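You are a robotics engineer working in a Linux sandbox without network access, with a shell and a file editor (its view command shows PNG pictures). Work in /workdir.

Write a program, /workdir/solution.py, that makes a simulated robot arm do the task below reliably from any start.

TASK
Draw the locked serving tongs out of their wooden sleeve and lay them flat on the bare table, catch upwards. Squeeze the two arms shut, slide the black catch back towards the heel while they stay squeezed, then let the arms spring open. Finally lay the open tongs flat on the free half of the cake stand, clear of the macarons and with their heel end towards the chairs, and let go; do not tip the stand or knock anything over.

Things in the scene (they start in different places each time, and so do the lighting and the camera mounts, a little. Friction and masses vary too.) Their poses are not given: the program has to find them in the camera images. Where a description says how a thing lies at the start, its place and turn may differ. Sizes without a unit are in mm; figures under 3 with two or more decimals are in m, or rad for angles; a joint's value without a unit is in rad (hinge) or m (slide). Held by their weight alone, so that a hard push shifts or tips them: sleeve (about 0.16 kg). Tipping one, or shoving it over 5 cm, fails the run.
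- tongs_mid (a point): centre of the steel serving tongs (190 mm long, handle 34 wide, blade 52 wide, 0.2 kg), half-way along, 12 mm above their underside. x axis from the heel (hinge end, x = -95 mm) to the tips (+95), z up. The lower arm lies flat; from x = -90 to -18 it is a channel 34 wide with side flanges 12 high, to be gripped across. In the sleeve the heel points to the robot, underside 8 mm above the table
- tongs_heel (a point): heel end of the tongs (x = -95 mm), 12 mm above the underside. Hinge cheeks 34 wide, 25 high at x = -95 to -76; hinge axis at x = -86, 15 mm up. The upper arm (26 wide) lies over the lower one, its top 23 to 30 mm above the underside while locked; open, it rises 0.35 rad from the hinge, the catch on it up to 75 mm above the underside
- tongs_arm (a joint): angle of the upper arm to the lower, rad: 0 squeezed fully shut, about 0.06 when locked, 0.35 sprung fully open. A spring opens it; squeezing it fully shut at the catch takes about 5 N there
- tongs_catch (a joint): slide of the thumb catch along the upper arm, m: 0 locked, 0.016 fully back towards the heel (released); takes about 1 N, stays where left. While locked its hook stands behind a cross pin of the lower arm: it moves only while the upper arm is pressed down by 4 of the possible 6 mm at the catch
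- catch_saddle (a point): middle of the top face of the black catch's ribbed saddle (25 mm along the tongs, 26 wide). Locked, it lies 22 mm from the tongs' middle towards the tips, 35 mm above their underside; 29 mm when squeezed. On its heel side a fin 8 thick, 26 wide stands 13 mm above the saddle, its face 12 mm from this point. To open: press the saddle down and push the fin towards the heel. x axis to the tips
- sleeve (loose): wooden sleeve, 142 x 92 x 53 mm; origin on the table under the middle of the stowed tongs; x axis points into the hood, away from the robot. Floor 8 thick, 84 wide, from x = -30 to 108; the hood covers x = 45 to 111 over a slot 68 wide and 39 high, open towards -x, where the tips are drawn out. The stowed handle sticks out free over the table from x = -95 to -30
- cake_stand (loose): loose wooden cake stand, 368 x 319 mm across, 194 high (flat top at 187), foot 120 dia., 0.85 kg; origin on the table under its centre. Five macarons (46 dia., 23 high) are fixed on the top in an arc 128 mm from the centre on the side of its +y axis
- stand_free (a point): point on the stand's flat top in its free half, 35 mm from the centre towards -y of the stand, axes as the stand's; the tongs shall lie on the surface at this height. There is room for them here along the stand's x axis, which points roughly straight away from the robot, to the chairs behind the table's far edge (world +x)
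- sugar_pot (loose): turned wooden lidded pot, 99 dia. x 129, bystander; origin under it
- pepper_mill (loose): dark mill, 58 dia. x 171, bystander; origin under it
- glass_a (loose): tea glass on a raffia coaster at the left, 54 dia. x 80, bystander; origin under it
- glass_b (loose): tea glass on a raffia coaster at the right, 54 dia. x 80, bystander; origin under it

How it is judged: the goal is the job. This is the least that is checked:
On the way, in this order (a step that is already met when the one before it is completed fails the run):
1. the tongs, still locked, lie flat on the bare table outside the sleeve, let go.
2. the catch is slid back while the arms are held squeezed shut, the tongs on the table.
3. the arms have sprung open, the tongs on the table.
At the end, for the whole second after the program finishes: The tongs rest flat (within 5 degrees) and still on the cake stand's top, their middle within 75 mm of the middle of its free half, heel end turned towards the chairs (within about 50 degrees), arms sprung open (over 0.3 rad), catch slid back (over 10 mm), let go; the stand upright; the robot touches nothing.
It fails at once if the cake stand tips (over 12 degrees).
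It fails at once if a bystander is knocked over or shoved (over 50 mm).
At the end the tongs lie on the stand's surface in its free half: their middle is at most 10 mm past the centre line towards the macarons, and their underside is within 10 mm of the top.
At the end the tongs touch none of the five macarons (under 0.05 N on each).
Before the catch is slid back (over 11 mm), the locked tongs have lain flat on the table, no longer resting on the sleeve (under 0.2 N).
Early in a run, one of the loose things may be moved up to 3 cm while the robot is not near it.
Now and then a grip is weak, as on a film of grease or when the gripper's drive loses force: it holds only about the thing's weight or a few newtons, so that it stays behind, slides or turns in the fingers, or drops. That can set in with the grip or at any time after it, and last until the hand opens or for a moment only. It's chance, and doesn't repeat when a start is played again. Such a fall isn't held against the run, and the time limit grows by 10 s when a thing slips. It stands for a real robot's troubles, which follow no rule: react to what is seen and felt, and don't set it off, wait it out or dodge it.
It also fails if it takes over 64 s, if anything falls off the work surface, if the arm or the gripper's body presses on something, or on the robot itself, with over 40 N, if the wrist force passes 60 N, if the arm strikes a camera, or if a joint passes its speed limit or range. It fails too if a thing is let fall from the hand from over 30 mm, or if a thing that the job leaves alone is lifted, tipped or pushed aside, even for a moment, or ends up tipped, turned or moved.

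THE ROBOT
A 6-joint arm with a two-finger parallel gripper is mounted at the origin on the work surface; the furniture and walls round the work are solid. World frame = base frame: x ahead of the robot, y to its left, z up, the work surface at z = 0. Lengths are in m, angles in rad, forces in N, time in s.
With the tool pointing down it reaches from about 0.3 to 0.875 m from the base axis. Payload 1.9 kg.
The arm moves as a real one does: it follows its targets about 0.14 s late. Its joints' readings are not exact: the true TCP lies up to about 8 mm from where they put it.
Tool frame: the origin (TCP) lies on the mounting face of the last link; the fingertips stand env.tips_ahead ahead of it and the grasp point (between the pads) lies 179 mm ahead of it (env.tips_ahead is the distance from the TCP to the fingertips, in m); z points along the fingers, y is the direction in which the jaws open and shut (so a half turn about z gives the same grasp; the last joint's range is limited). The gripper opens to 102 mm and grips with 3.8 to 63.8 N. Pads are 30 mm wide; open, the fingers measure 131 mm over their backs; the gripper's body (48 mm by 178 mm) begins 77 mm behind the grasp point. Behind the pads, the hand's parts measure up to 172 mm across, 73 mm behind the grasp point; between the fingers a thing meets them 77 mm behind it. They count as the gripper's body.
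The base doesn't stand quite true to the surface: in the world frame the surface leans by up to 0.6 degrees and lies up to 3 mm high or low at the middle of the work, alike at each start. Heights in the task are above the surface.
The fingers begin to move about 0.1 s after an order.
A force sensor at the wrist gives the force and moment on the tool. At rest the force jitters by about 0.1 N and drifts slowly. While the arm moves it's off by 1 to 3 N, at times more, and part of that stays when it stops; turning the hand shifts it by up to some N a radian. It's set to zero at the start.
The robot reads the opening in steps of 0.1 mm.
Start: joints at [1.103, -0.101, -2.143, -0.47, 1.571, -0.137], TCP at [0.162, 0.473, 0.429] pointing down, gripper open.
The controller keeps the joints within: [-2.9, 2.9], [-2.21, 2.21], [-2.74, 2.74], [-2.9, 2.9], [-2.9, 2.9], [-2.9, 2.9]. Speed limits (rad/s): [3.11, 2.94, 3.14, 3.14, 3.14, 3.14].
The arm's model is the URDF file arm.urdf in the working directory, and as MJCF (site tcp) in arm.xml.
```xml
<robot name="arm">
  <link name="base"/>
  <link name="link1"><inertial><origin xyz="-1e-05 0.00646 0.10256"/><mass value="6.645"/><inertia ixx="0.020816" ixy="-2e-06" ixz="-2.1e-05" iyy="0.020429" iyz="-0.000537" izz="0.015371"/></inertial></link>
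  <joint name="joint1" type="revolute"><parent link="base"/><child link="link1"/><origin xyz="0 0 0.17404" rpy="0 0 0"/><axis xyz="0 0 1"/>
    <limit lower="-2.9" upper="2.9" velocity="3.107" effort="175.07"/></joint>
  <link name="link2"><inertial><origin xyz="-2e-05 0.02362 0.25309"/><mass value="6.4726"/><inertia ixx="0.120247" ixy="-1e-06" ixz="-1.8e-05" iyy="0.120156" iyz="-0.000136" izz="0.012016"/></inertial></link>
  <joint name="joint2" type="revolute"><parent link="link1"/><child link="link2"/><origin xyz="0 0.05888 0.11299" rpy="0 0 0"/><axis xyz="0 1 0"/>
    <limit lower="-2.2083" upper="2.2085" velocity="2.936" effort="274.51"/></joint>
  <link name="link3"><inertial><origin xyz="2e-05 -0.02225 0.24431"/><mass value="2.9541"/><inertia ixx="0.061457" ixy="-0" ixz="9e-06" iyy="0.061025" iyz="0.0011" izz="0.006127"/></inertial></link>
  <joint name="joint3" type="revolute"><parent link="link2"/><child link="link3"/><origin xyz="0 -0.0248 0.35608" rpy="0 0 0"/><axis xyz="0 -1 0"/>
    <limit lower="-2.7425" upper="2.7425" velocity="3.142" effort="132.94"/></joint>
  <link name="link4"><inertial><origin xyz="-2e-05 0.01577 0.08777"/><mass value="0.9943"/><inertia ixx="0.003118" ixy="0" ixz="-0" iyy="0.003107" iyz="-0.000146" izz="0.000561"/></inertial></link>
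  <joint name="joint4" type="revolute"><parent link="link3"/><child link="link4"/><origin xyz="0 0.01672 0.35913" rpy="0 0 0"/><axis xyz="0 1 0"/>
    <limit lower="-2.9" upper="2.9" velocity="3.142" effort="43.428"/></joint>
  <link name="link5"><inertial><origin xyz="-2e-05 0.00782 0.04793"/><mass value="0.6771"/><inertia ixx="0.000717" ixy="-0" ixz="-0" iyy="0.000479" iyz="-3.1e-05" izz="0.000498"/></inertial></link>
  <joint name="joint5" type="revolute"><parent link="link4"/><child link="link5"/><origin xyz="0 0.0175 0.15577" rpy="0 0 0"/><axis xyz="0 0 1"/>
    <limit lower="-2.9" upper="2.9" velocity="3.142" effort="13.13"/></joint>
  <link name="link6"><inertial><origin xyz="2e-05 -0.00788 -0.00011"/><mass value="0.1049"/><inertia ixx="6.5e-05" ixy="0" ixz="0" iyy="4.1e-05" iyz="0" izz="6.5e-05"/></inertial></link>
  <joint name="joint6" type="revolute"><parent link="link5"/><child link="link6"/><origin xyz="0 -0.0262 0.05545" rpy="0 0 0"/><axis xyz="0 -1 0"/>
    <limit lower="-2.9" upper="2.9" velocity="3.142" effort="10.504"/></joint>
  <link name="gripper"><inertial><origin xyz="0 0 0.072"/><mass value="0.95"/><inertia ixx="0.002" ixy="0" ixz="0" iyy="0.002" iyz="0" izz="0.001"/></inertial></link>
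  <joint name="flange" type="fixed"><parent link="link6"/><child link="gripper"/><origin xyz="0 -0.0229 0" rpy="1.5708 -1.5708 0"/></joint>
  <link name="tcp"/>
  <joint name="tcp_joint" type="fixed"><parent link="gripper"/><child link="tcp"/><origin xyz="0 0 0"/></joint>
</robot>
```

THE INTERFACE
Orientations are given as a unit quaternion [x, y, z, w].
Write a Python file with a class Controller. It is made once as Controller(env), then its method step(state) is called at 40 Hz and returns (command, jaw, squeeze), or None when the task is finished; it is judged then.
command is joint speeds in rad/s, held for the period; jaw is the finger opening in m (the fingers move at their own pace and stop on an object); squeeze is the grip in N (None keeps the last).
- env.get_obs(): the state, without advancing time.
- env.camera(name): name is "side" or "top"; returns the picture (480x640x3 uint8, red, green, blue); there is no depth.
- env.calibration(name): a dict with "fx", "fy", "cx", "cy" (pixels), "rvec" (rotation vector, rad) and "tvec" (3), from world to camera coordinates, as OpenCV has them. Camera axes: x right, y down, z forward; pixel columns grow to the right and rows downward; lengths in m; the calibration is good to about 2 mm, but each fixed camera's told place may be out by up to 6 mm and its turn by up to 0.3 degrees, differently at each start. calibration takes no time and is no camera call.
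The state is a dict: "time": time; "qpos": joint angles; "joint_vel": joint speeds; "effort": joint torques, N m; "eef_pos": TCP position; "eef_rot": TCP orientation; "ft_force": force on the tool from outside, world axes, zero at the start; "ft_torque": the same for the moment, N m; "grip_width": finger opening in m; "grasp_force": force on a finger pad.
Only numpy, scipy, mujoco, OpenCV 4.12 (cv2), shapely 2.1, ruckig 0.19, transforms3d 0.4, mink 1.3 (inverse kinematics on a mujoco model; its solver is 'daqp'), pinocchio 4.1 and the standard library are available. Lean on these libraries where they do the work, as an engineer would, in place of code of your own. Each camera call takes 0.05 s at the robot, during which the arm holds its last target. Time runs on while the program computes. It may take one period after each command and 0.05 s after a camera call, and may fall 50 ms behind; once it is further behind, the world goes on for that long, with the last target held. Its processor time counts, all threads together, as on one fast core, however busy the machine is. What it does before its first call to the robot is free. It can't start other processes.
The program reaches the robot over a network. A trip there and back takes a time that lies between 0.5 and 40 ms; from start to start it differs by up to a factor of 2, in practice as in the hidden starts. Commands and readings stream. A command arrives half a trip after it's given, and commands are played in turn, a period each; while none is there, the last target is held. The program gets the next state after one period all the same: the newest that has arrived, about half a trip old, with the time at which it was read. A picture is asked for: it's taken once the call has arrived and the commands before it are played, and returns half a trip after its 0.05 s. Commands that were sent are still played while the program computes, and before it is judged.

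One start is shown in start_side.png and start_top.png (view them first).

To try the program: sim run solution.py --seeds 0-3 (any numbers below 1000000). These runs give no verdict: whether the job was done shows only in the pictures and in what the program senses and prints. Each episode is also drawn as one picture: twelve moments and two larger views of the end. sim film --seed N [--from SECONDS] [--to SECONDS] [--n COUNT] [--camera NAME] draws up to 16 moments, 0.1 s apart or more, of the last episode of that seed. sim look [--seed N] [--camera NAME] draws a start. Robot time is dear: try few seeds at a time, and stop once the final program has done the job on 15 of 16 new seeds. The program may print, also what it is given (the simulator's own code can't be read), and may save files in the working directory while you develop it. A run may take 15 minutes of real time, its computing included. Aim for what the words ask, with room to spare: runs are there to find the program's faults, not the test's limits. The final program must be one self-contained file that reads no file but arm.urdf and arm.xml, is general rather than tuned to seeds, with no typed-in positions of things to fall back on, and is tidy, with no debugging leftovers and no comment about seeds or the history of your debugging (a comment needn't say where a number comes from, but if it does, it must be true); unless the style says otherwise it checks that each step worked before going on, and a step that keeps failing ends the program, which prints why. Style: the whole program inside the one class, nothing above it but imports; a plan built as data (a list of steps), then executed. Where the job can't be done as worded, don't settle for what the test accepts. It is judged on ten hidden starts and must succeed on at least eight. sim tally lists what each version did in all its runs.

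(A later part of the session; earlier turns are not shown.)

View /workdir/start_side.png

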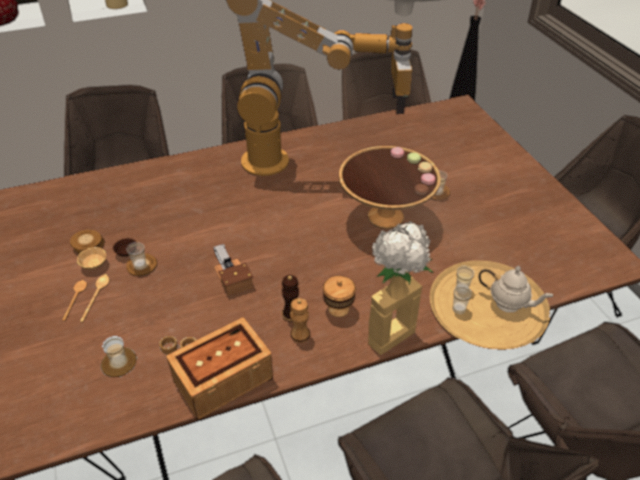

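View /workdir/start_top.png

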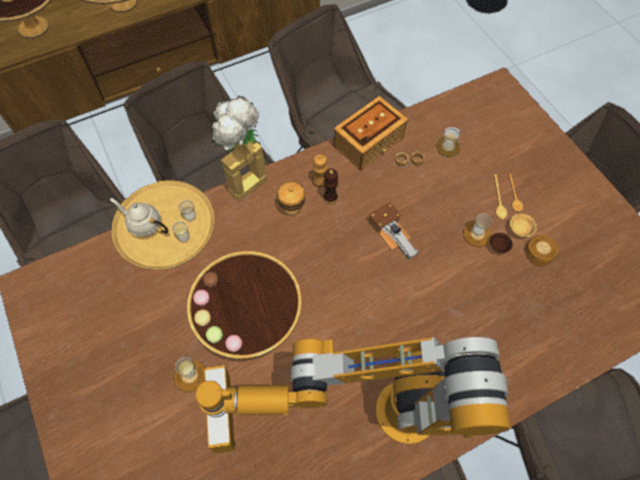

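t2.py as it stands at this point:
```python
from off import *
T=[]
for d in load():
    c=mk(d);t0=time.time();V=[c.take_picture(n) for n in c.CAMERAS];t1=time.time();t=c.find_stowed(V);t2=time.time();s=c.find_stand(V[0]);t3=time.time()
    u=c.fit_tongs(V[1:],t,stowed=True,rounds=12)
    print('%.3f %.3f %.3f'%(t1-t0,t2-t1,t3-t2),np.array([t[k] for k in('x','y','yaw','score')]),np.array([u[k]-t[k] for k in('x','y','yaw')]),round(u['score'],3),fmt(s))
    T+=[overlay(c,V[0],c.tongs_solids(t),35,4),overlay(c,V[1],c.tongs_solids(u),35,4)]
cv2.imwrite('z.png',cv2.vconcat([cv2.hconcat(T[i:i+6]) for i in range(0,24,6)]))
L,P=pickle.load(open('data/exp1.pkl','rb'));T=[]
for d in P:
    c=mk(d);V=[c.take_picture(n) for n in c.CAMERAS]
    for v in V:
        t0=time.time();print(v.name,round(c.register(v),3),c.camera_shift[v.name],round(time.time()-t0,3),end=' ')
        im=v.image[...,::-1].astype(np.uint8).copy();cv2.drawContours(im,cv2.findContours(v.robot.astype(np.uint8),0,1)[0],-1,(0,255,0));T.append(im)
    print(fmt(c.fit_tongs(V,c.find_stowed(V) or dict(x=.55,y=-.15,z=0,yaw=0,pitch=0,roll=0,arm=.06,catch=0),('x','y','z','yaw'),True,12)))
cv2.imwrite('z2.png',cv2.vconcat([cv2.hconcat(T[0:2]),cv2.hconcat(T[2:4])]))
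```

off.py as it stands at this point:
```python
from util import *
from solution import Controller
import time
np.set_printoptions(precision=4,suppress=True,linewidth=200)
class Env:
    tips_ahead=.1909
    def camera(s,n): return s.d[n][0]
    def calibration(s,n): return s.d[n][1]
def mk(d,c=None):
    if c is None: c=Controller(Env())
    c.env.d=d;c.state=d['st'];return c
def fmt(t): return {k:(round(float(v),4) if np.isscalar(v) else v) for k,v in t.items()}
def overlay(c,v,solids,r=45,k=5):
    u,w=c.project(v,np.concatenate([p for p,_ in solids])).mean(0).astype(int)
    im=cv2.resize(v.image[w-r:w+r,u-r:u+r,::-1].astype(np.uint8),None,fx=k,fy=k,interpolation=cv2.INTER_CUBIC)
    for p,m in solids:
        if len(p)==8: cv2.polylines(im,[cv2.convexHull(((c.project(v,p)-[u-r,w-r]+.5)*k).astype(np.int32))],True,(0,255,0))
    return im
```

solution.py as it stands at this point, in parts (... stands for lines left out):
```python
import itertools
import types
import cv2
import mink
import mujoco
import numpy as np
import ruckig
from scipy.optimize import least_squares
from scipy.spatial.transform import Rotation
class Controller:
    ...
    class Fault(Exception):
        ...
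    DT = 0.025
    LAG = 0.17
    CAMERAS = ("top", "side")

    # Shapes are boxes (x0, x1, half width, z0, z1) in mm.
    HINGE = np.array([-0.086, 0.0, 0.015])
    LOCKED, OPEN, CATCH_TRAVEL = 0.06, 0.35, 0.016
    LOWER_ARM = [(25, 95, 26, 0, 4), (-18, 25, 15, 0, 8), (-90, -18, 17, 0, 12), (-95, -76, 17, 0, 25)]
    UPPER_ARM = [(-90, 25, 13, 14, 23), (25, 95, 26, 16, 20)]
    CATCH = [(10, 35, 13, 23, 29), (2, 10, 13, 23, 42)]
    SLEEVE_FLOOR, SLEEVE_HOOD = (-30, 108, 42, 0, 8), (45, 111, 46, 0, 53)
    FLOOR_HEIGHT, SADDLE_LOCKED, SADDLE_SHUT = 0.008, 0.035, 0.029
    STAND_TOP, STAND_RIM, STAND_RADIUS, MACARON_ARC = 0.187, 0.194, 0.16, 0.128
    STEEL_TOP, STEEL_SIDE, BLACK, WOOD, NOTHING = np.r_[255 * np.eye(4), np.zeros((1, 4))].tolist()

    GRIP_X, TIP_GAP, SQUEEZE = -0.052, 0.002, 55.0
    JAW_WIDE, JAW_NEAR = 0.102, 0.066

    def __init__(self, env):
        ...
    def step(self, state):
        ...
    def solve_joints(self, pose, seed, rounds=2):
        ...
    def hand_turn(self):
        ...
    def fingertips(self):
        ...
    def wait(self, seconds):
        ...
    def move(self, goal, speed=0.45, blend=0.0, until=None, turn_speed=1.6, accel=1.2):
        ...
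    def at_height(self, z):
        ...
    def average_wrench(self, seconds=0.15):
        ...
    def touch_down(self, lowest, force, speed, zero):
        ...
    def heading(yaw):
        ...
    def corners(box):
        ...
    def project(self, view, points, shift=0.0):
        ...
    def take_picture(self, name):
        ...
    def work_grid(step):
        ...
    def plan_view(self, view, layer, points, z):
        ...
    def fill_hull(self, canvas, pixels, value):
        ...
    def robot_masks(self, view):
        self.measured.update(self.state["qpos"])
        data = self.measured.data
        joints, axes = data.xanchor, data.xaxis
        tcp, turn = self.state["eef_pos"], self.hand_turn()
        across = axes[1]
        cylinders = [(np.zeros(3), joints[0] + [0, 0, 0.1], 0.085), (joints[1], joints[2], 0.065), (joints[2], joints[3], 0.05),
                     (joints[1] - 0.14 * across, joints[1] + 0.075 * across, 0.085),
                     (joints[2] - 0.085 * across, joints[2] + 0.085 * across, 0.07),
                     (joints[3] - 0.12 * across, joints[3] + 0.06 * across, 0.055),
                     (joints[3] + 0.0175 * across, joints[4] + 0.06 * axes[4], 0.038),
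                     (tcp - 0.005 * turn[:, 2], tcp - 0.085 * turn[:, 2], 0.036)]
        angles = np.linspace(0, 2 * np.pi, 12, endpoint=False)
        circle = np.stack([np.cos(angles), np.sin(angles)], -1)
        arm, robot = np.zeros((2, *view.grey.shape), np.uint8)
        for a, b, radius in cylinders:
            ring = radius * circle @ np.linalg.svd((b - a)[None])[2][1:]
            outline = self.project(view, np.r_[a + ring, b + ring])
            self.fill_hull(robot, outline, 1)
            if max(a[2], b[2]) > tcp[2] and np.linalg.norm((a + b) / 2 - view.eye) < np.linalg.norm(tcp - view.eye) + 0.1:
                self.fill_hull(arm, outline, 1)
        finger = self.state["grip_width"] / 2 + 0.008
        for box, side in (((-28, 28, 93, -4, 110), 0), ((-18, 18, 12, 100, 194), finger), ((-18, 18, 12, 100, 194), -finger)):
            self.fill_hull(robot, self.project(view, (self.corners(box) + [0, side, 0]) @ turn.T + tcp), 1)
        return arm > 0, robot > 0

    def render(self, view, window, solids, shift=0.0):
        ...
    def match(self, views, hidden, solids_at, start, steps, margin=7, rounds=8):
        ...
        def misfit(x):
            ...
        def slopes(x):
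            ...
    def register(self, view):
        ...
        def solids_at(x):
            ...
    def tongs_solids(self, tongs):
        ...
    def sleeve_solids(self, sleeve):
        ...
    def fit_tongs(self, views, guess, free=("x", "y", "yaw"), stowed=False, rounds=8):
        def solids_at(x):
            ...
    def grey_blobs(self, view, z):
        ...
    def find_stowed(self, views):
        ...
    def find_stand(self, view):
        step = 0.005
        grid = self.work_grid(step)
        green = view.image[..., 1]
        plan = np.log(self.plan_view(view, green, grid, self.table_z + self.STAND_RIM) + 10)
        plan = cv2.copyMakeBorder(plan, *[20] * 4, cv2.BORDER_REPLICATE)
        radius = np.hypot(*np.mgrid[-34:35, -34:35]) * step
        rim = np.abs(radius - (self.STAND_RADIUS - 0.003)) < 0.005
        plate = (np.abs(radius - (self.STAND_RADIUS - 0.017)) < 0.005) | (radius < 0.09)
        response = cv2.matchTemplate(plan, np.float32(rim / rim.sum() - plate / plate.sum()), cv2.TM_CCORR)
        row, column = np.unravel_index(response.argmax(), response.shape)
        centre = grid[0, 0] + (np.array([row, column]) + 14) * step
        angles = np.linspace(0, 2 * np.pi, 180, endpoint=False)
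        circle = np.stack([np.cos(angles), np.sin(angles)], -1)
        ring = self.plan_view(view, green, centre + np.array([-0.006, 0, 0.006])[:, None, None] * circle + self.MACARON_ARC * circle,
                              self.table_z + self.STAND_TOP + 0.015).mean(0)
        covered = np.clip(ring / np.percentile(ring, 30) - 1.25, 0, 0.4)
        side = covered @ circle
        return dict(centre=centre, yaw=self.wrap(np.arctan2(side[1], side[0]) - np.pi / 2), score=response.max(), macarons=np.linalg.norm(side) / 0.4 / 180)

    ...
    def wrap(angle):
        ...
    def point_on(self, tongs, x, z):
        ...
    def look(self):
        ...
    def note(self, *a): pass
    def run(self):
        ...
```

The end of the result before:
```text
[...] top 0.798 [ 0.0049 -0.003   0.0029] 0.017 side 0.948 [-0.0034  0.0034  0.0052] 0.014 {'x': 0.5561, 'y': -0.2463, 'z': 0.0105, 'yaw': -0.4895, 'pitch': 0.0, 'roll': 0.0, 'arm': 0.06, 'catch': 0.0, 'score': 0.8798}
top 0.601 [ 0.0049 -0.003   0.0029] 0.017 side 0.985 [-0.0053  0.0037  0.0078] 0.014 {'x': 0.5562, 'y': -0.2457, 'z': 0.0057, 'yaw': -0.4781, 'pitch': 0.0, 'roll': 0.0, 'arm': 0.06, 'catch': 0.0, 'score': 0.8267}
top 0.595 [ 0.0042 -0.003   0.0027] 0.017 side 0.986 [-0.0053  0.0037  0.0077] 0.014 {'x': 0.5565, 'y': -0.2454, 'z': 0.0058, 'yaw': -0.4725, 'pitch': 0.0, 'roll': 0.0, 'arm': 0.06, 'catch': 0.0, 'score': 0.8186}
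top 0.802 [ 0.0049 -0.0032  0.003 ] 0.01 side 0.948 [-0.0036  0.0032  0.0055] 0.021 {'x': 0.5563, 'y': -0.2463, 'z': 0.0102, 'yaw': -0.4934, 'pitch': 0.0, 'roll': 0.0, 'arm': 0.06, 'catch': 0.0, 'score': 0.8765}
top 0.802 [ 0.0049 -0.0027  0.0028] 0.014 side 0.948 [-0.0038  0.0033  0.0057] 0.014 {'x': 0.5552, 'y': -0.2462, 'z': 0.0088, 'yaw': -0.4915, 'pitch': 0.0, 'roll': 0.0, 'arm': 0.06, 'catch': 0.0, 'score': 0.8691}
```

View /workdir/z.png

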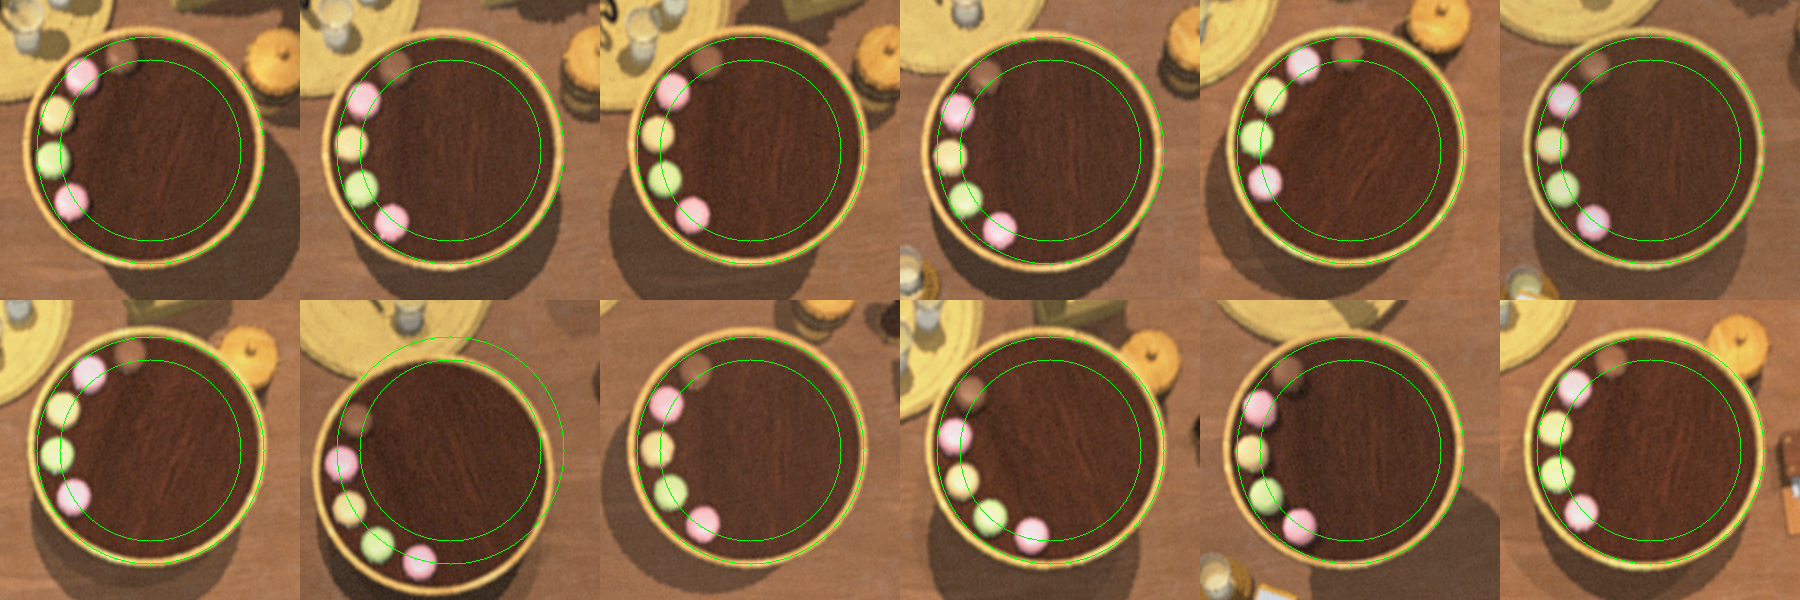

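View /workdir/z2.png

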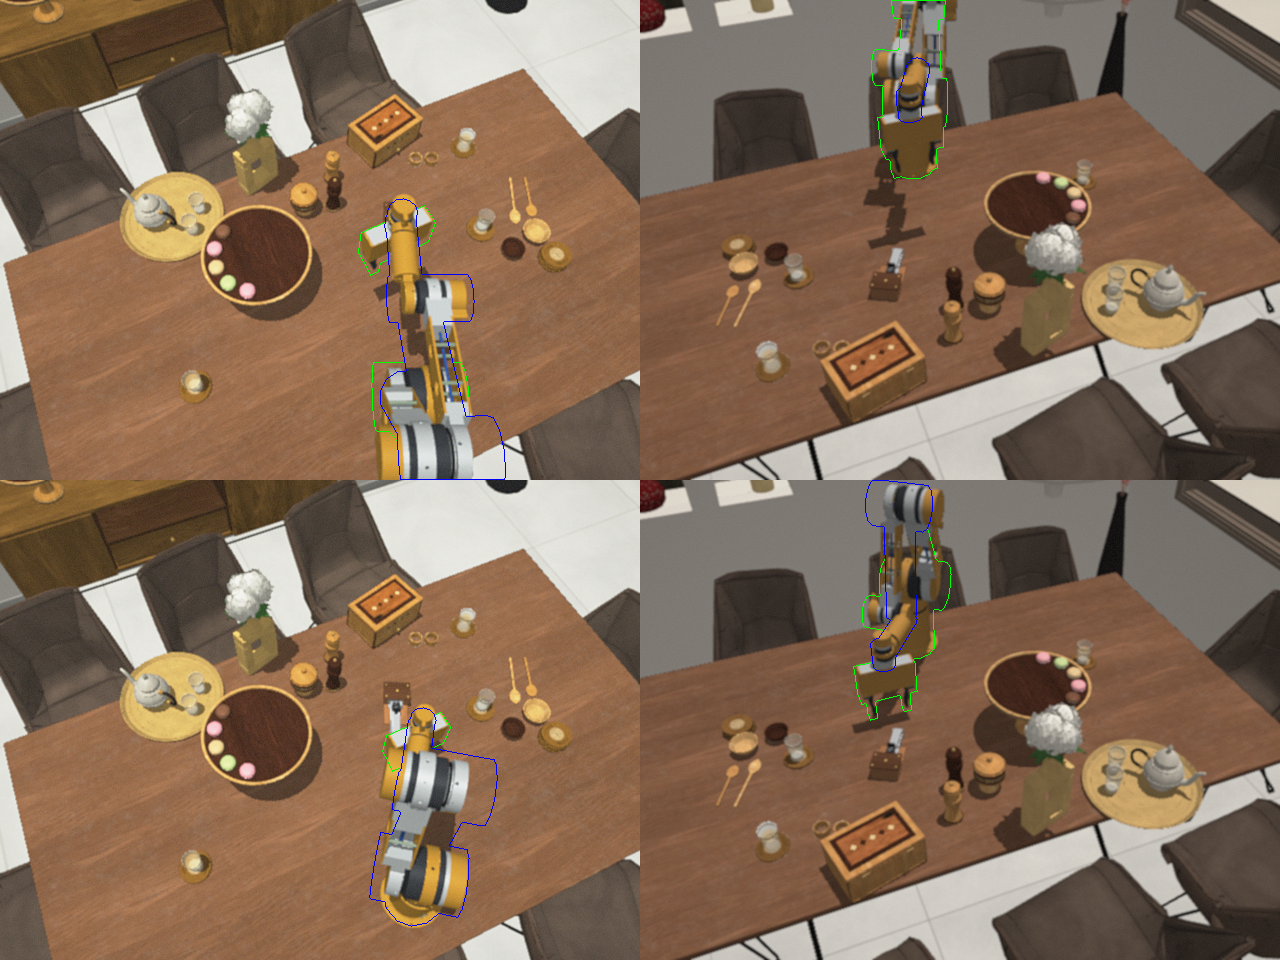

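```bash
cd /workdir; python - <<'E'
s=open('solution.py').read()
s=s.replace("0.187, 0.194, 0.16, 0.128","0.187, 0.194, 0.166, 0.128")
s=s.replace("(self.STAND_RADIUS - 0.003)","self.STAND_RADIUS").replace("(self.STAND_RADIUS - 0.017)) < 0.005) | (radius < 0.09)","(self.STAND_RADIUS - 0.015)) < 0.005)")
s=s.replace("np.mgrid[-34:35, -34:35]","np.mgrid[-35:36, -35:36]").replace("+ 14) * step","+ 15) * step")
s=s.replace("(joints[2] - 0.085 * across, joints[2] + 0.085 * across, 0.07)","(joints[2] - 0.055 * across, joints[2] + 0.115 * across, 0.07)")
s=s.replace("(joints[1] - 0.14 * across, joints[1] + 0.075 * across, 0.085)","(joints[1] - 0.14 * across, joints[1] + 0.075 * across, 0.08)")
s=s.replace("(joints[1], joints[2], 0.065)","(joints[1] + 0.02 * across, joints[2] + 0.05 * across, 0.065)")
open('solution.py','w').write(s)
E
cat > devtail.py <<'E'


import pickle, time
np.set_printoptions(precision=4, suppress=True, linewidth=200)
Base = Controller
class Controller(Base):
    def __init__(s, env):
        s.log=[]; s.pics=[]; s.notes=[]; s.file='/workdir/runs/r%d.pkl'%time.time_ns()
        super().__init__(env)
    def note(s,*a):
        a=[{k:(round(float(v),4) if np.isscalar(v) and not isinstance(v,str) else v) for k,v in x.items()} if isinstance(x,dict) else round(float(x),4) if isinstance(x,float) else x for x in a]
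        s.notes.append((s.state['time'],a)); print('%.2f'%s.state['time'],*a)
    def take_picture(s,name):
        shift={k:v.copy() for k,v in s.camera_shift.items()}
        v=super().take_picture(name)
        s.pics.append({'name':name,name:(v.image.astype(np.uint8),s.env.calibration(name)),'st':s.state,'shift':shift,'tongs':s.tongs,'table_z':s.table_z})
        return v
    def save(s):
        pickle.dump((s.log,s.pics,s.notes),open(s.file,'wb')); print(s.file)
    def step(s,st):
        try: r=super().step(st)
        except Exception:
            s.save(); raise
        s.log.append(dict(st,p=s.pose.copy(),tip=s.fingertips(),jaw=s.jaw,extra=getattr(s,'dbg',None)))
        if r is None or (st['time']>63 and not hasattr(s,'saved')): s.saved=1; s.save()
        return r
E
mkdir -p runs; python t2.py | head -12 | cut -c90-; cat solution.py devtail.py > dev.py; sim run dev.py --seeds 0
```

```text
tre': array([0.615, 0.22 ]), 'yaw': -0.2884, 'score': 0.8709, 'macarons': 0.2536}
tre': array([0.6  , 0.235]), 'yaw': -0.0057, 'score': 0.8233, 'macarons': 0.2478}
re': array([0.615, 0.245]), 'yaw': -0.0583, 'score': 0.8363, 'macarons': 0.2466}
tre': array([0.565, 0.275]), 'yaw': 0.1181, 'score': 0.8705, 'macarons': 0.2483}
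re': array([0.59 , 0.165]), 'yaw': -0.5077, 'score': 0.8358, 'macarons': 0.2559}
tre': array([0.53 , 0.315]), 'yaw': 0.0353, 'score': 0.8333, 'macarons': 0.2407}
tre': array([0.615, 0.155]), 'yaw': -0.3492, 'score': 0.8025, 'macarons': 0.2551}
tre': array([0.545, 0.355]), 'yaw': 0.4354, 'score': 0.9544, 'macarons': 0.2391}
tre': array([0.515, 0.13 ]), 'yaw': 0.0796, 'score': 0.7479, 'macarons': 0.2406}
tre': array([0.645, 0.175]), 'yaw': 0.4421, 'score': 0.8881, 'macarons': 0.2422}
tre': array([0.515, 0.37 ]), 'yaw': 0.1077, 'score': 0.8458, 'macarons': 0.2454}
tre': array([0.565, 0.175]), 'yaw': -0.1907, 'score': 0.8957, 'macarons': 0.2497}
seed 0: stopped at 10.00 s: the program stopped with an error, or used up its computing time (10.0 s, 0.19 s of it while the program computed)
  peaks (forces smoothed over 0.04 s; joint_speed as a share of its limit): {'wrist_N': 1.85, 'joint_speed': 0.45}
  printed:
    Traceback (most recent call last):
      File "/workdir/dev.py", line 468, in step
        try: r=super().step(st)
               ~~~~~~~~~~~~^^^^
      File "/workdir/dev.py", line 58, in step
        if next(self.program, "finished") == "finished":
           ~~~~^^^^^^^^^^^^^^^^^^^^^^^^^^
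      File "/workdir/dev.py", line 369, in run
        self.table_z = yield from self.touch_down(t["z"] - 0.02, 2.0, 0.004, zero[2])
                       ^^^^^^^^^^^^^^^^^^^^^^^^^^^^^^^^^^^^^^^^^^^^^^^^^^^^^^^^^^^^^^
      File "/workdir/dev.py", line 120, in touch_down
        raise self.Fault("felt no contact on the way down")
    program.Controller.Fault: felt no contact on the way down
    0.00 start {'x': 0.5537, 'y': -0.247, 'z': 0.008, 'yaw': -0.4825, 'pitch': 0.0, 'roll': 0.0, 'arm': 0.06, 'catch': 0.0, 'score': 0.8284} {'centre': array([0.6  , 0.235]), 'yaw': -0.0057, 'score': 0.8233, 'macarons': 0.2478}
    3.10 register top 0.9101 [ 0.0049 -0.0027  0.0029]
    3.10 register side 0.9474 [-0.0036  0.0037  0.0057]
    3.10 hover {'x': 0.5611, 'y': -0.2446, 'z': 0.015, 'yaw': -0.4615, 'pitch': 0.0, 'roll': 0.0, 'arm': 0.06, 'catch': 0.0, 'score': 0.8924}
    /workdir/runs/r1799221343066517798.pkl
seed 0 drawn, picture: /workdir/pics/film_14_0.png
1 run
```

```bash
cd /workdir; cat > t4.py <<'E'
from off import *
D=load();T=[]
for d in D[:4]:
    c=mk(d);V=[c.take_picture(n) for n in c.CAMERAS];t=c.find_stowed(V)
    row=[]
    for v in V:
        u=c.fit_tongs([v],t,stowed=True,rounds=12)
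        f,h=c.sleeve_solids(u);S=[f,*c.tongs_solids(u),h]
        a,b=c.project(v,c.point_on(u,-.02,.02)).astype(int);w=(a-28,b-28,56,56)
        cov=c.render(v,w,S).reshape(-1,4);cov=np.c_[cov,np.ones(len(cov))]
        for lay in(np.clip(v.grey,-.15,1),v.shine):
            y=lay[b-28:b+28,a-28:a+28];m=(cov@np.linalg.lstsq(cov,y.ravel(),rcond=None)[0]).reshape(56,56)
            row+=[cv2.resize(np.clip(q,0,255).astype(np.uint8),None,fx=4,fy=4,interpolation=0) for q in(y*200+30,(y-m)*200+128)]
    T.append(cv2.hconcat(row))
cv2.imwrite('z.png',cv2.vconcat(T))
E
python t4.py
```

View /workdir/z.png

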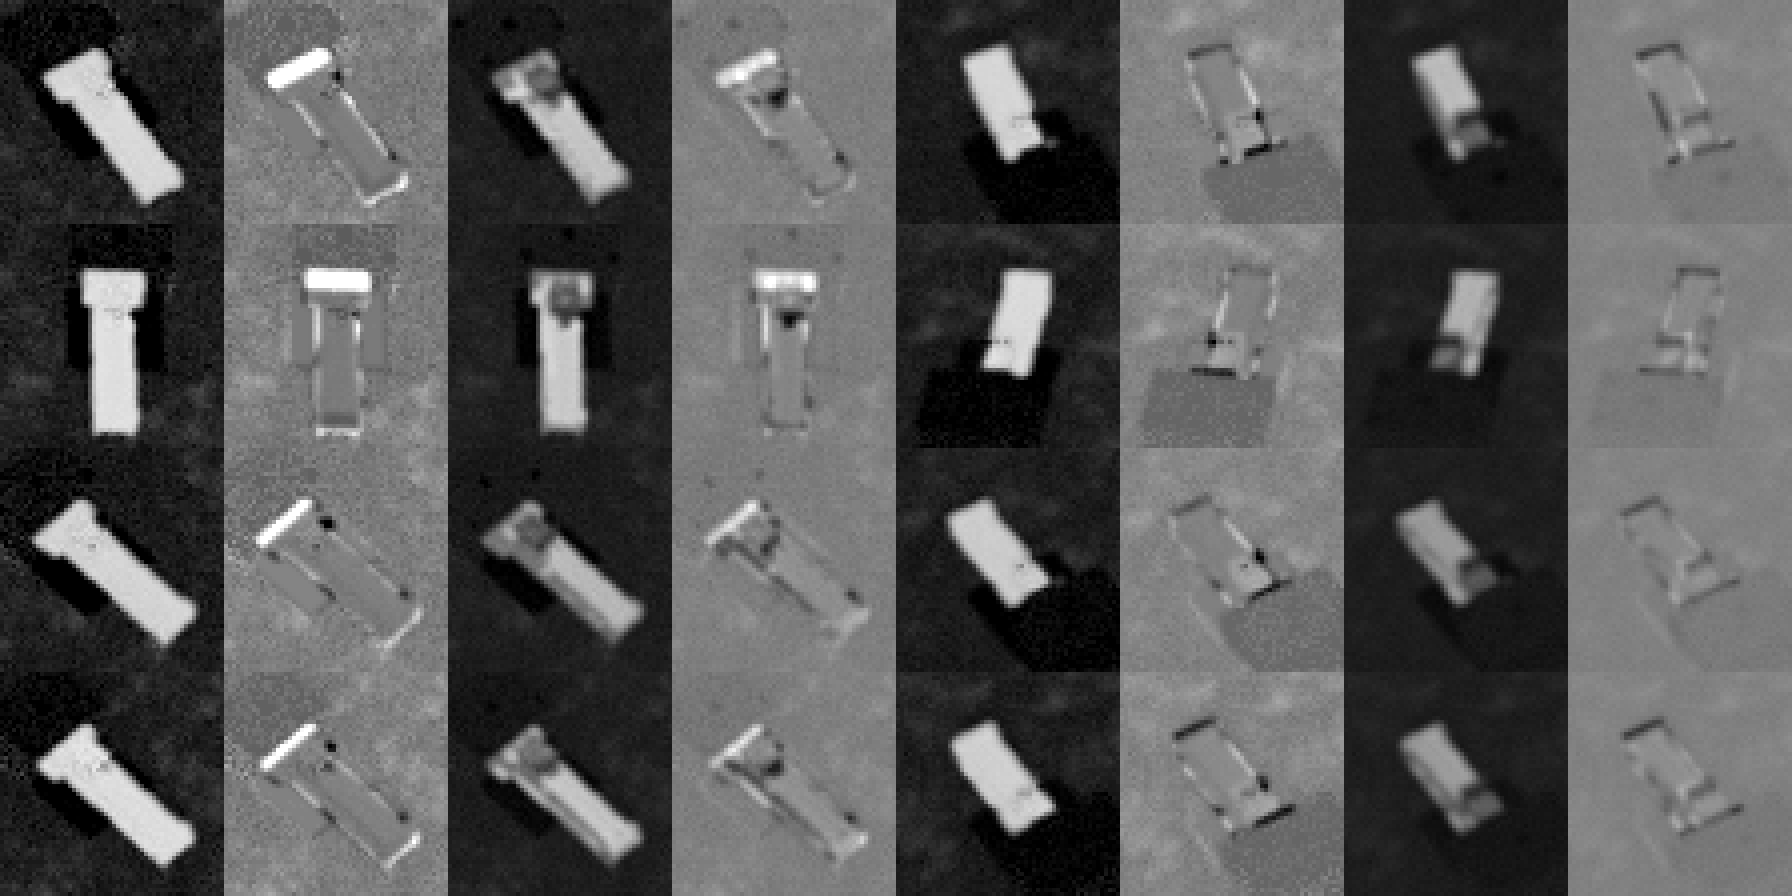

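```bash
cd /workdir; python - <<'E'
s=open('solution.py').read()
s=s.replace("(45, 111, 46, 0, 53)","(45, 111, 46, 47, 53)").replace("(-95, -76, 17, 0, 25)","(-94, -76, 17, 0, 23)").replace("(25, 95, 26, 0, 4), (-18, 25, 15, 0, 8)","(22, 95, 26, 0, 4), (-18, 22, 17, 0, 8)")
s=s.replace('self.touch_down(t["z"] - 0.02, 2.0, 0.004','self.touch_down(t["z"] - 0.026, 2.0, 0.004')
open('solution.py','w').write(s)
E
python t2.py | cut -c1-90; cat solution.py devtail.py > dev.py; sim run dev.py --seeds 0
```

```text
0.011 0.032 0.008 [ 0.6417 -0.278   0.0574  0.9386] [ 0.0126 -0.0013 -0.0399] 0.717 {'cent
0.012 0.037 0.004 [ 0.5477 -0.2441 -0.4909  0.9374] [-0.0049  0.0046 -0.0089] 0.714 {'cent
0.008 0.030 0.004 [ 0.5525 -0.2717  0.2581  0.929 ] [ 0.0115 -0.012   0.0039] 0.737 {'cent
0.008 0.059 0.005 [ 0.5996 -0.3455  0.2888  0.9317] [ 0.0087  0.0022 -0.048 ] 0.761 {'cent
0.010 0.038 0.004 [ 0.4972 -0.1438 -0.1643  0.9311] [ 0.0041 -0.0037 -0.0047] 0.653 {'cent
0.009 0.030 0.004 [ 0.6552 -0.1626 -0.2353  0.9226] [ 0.0083  0.0074 -0.0218] 0.704 {'cent
0.011 0.057 0.006 [ 0.5754 -0.2981 -0.2287  0.9241] [ 0.0158 -0.0059  0.0437] 0.675 {'cent
0.009 0.037 0.005 [ 0.4969 -0.2381 -0.0294  0.9039] [-0.0025 -0.0064 -0.0143] 0.662 {'cent
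0.007 0.047 0.005 [ 0.625  -0.1888  0.1006  0.9217] [ 0.0011  0.002  -0.0005] 0.721 {'cent
0.008 0.046 0.005 [ 0.5291 -0.2912  0.195   0.9359] [-0.0034 -0.0013  0.0139] 0.711 {'cent
0.010 0.036 0.004 [ 0.4314 -0.3011 -0.6431  0.9149] [ 0.0171 -0.0102 -0.021 ] 0.739 {'cent
0.007 0.031 0.004 [ 0.555  -0.1142  0.1583  0.9373] [ 0.0022 -0.0022  0.0177] 0.715 {'cent
top 0.977 [ 0.004  -0.0022  0.0025] 0.022 side 0.9 [-0.004   0.0047  0.0081] 0.01 {'x': 0.
top 0.769 [ 0.0051 -0.0028  0.0029] 0.008 side 0.948 [-0.0034  0.0034  0.0052] 0.011 {'x':
top 0.603 [ 0.0048 -0.0032  0.0029] 0.013 side 0.985 [-0.0053  0.0037  0.0078] 0.01 {'x': 
top 0.597 [ 0.0049 -0.003   0.0029] 0.015 side 0.986 [-0.0053  0.0037  0.0077] 0.01 {'x': 
top 0.772 [ 0.0051 -0.0028  0.0029] 0.013 side 0.948 [-0.0036  0.0032  0.0055] 0.021 {'x':
top 0.771 [ 0.0052 -0.0029  0.003 ] 0.018 side 0.948 [-0.0038  0.0033  0.0057] 0.013 {'x':
seed 0: ran (39.44 s, 0.42 s of it while the program computed)
  peaks (forces smoothed over 0.04 s; joint_speed as a share of its limit): {'wrist_N': 12.62, 'joint_speed': 0.54}
  printed:
    0.00 start {'x': 0.5477, 'y': -0.2441, 'z': 0.008, 'yaw': -0.4909, 'pitch': 0.0, 'roll': 0.0, 'arm': 0.06, 'catch': 0.0, 'score': 0.9374} {'centre': array([0.6  , 0.235]), 'yaw': -0.0057, 'score': 0.8233, 'macarons': 0.2478}
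    3.05 register top 0.9228 [ 0.005  -0.0025  0.0029]
    3.05 register side 0.9428 [-0.0037  0.0035  0.0057]
    3.05 hover {'x': 0.5436, 'y': -0.2421, 'z': 0.0012, 'yaw': -0.5072, 'pitch': 0.0, 'roll': 0.0, 'arm': 0.06, 'catch': 0.0, 'score': 0.7439}
    7.13 table -0.007 -0.0068
    7.13 refit {'x': 0.5436, 'y': -0.2421, 'z': 0.001, 'yaw': -0.5073, 'pitch': 0.0, 'roll': 0.0, 'arm': 0.06, 'catch': 0.0, 'score': 0.745}
    8.31 close
    9.66 draw
    13.31 set down
    14.08 down at -0.0035
    15.68 register top 0.9648 [ 0.0048 -0.0029  0.003 ]
    15.68 register side 0.9724 [-0.0065  0.0033  0.0093]
    15.68 laid {'x': 0.4253, 'y': -0.2039, 'z': -0.007, 'yaw': 1.6157, 'pitch': 0.0, 'roll': 0.0, 'arm': 0.06, 'catch': 0.0, 'score': 0.7917}
    17.37 press
    18.12 saddle 0.0363
    21.07 shut 0.0287
    22.82 spring
    25.69 register top 0.9669 [ 0.0048 -0.0029  0.003 ]
    25.69 register side 0.9299 [-0.0066  0.0035  0.0095]
    25.69 open {'x': 0.4285, 'y': -0.2151, 'z': -0.0073, 'yaw': 1.6003, 'pitch': 0.0, 'roll': 0.0, 'arm': 0.2995, 'catch': 0.0155, 'score': 0.8392}
    25.69 {'centre': array([0.6 , 0.22]), 'yaw': -0.0089, 'score': 0.8535, 'macarons': 0.2505}
    27.57 close
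    28.17 lift
    31.74 set down
    34.09 stand at 0.0038
    35.74 register top 0.86 [ 0.0056 -0.0017  0.0033]
    35.74 register side 0.9195 [-0.005   0.0054  0.0087]
    35.74 served {'x': 0.597, 'y': 0.1838, 'z': 0.1805, 'yaw': 3.1014, 'pitch': 0.0, 'roll': 0.0, 'arm': 0.3329, 'catch': 0.0188, 'score': 0.8724}
    37.96 register top 0.9748 [ 0.0034 -0.0019  0.0026]
    37.96 register side 0.5295 [-0.0054  0.0055  0.0095]
    /workdir/runs/r1799221379309291407.pkl
seed 0 drawn, picture: /workdir/pics/film_15_0.png
1 run
```

View /workdir/pics/film_15_0.png

```bash
cd /workdir; python -c "import matplotlib" ; cat > plot.py <<'E'
from off import *
import sys
def plot(series,t,notes,fn,t0=0,t1=1e9):
    m=(t>=t0)&(t<=t1);t=t[m];W,H=1800,210;out=[]
    for name,Y in series:
        Y=np.asarray(Y,float)[m].reshape(len(t),-1);im=np.full((H,W,3),255,np.uint8);lo,hi=np.nanmin(Y),np.nanmax(Y)+1e-9
        X=((t-t[0])/(t[-1]-t[0])*(W-1))
        for s in np.arange(np.ceil(t[0]),t[-1]):
            x=int((s-t[0])/(t[-1]-t[0])*(W-1));cv2.line(im,(x,0),(x,H),(225,225,225));cv2.putText(im,'%d'%s,(x,H-3),0,.35,(0,0,0))
        y=int((hi-0)/(hi-lo)*(H-20)+10);cv2.line(im,(0,y),(W,y),(180,180,180))
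        for k in range(Y.shape[1]): cv2.polylines(im,[np.c_[X,(hi-np.nan_to_num(Y[:,k]))/(hi-lo)*(H-20)+10].astype(np.int32)],False,[(0,0,255),(0,150,0),(255,0,0),(0,0,0)][k])
        cv2.putText(im,'%s [%.4g, %.4g]'%(name,lo,hi),(5,14),0,.5,(0,0,0));im[-1]=0;out.append(im)
    cv2.imwrite(fn,cv2.vconcat(out))
if __name__=='__main__':
    f=sys.argv[1] if sys.argv[1]!='-' else sorted(glob.glob('runs/*'))[-1]
    L,P,N=pickle.load(open(f,'rb'));g=lambda k:np.array([l[k] for l in L])
    S=[('F',g('ft_force')),('T',np.clip(g('ft_torque'),-.5,.5)),('z',np.c_[g('p')[:,2],g('tip')[:,2]]),('err',(g('tip')-g('p'))[:,:3].clip(-.004,.004)),('width',g('grip_width')),('gf',g('grasp_force'))]
    if any(l['extra'] is not None for l in L): S.append(('extra',[l['extra'] if l['extra'] is not None else [0,0] for l in L]))
    plot(S,g('time'),N,'z.png',*map(float,sys.argv[2:]))
E
python plot.py -; cat > t5.py <<'E'
from off import *
L,P,N=pickle.load(open(sorted(glob.glob('runs/*'))[-1],'rb'));T=[]
for p,c0 in zip(P[3:],[(.425,-.2,0)]*4+[(.6,.18,.19)]*4):
    im,c=p[p['name']];u,v=proj(c,np.array(c0)).astype(int)
    T.append(cv2.resize(im[v-45:v+40,u-42:u+43,::-1],None,fx=5.3,fy=5.3,interpolation=cv2.INTER_CUBIC))
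cv2.imwrite('z2.png',cv2.vconcat([cv2.hconcat(T[0::2]),cv2.hconcat(T[1::2])]))
E
python t5.py
```

View /workdir/z.png

View /workdir/z2.png

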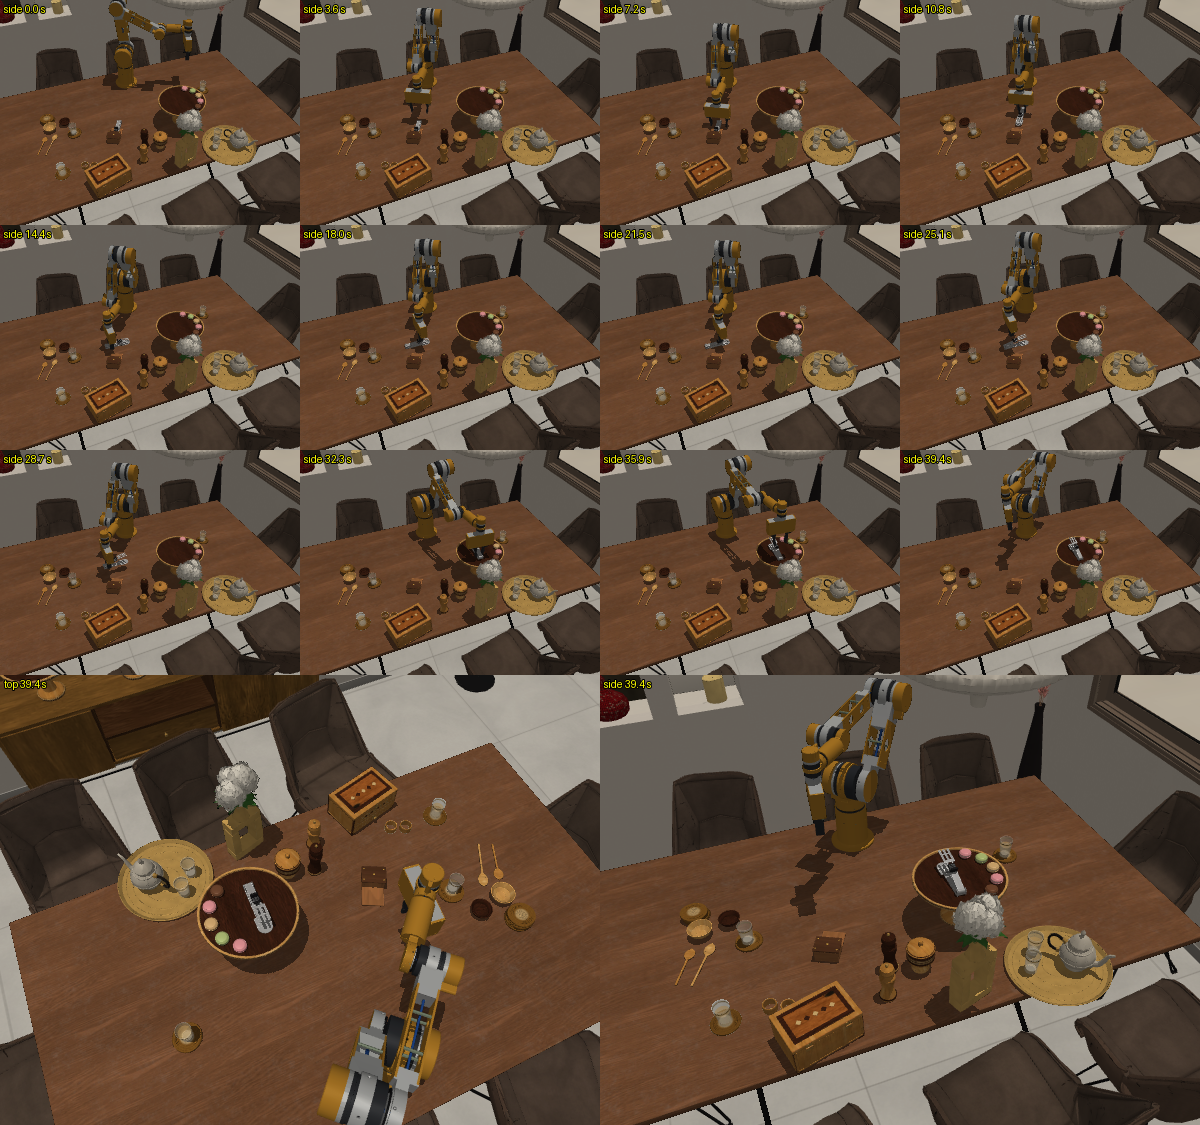

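```text
Traceback (most recent call last):
  File "<string>", line 1, in <module>
    import matplotlib
ModuleNotFoundError: No module named 'matplotlib'
```

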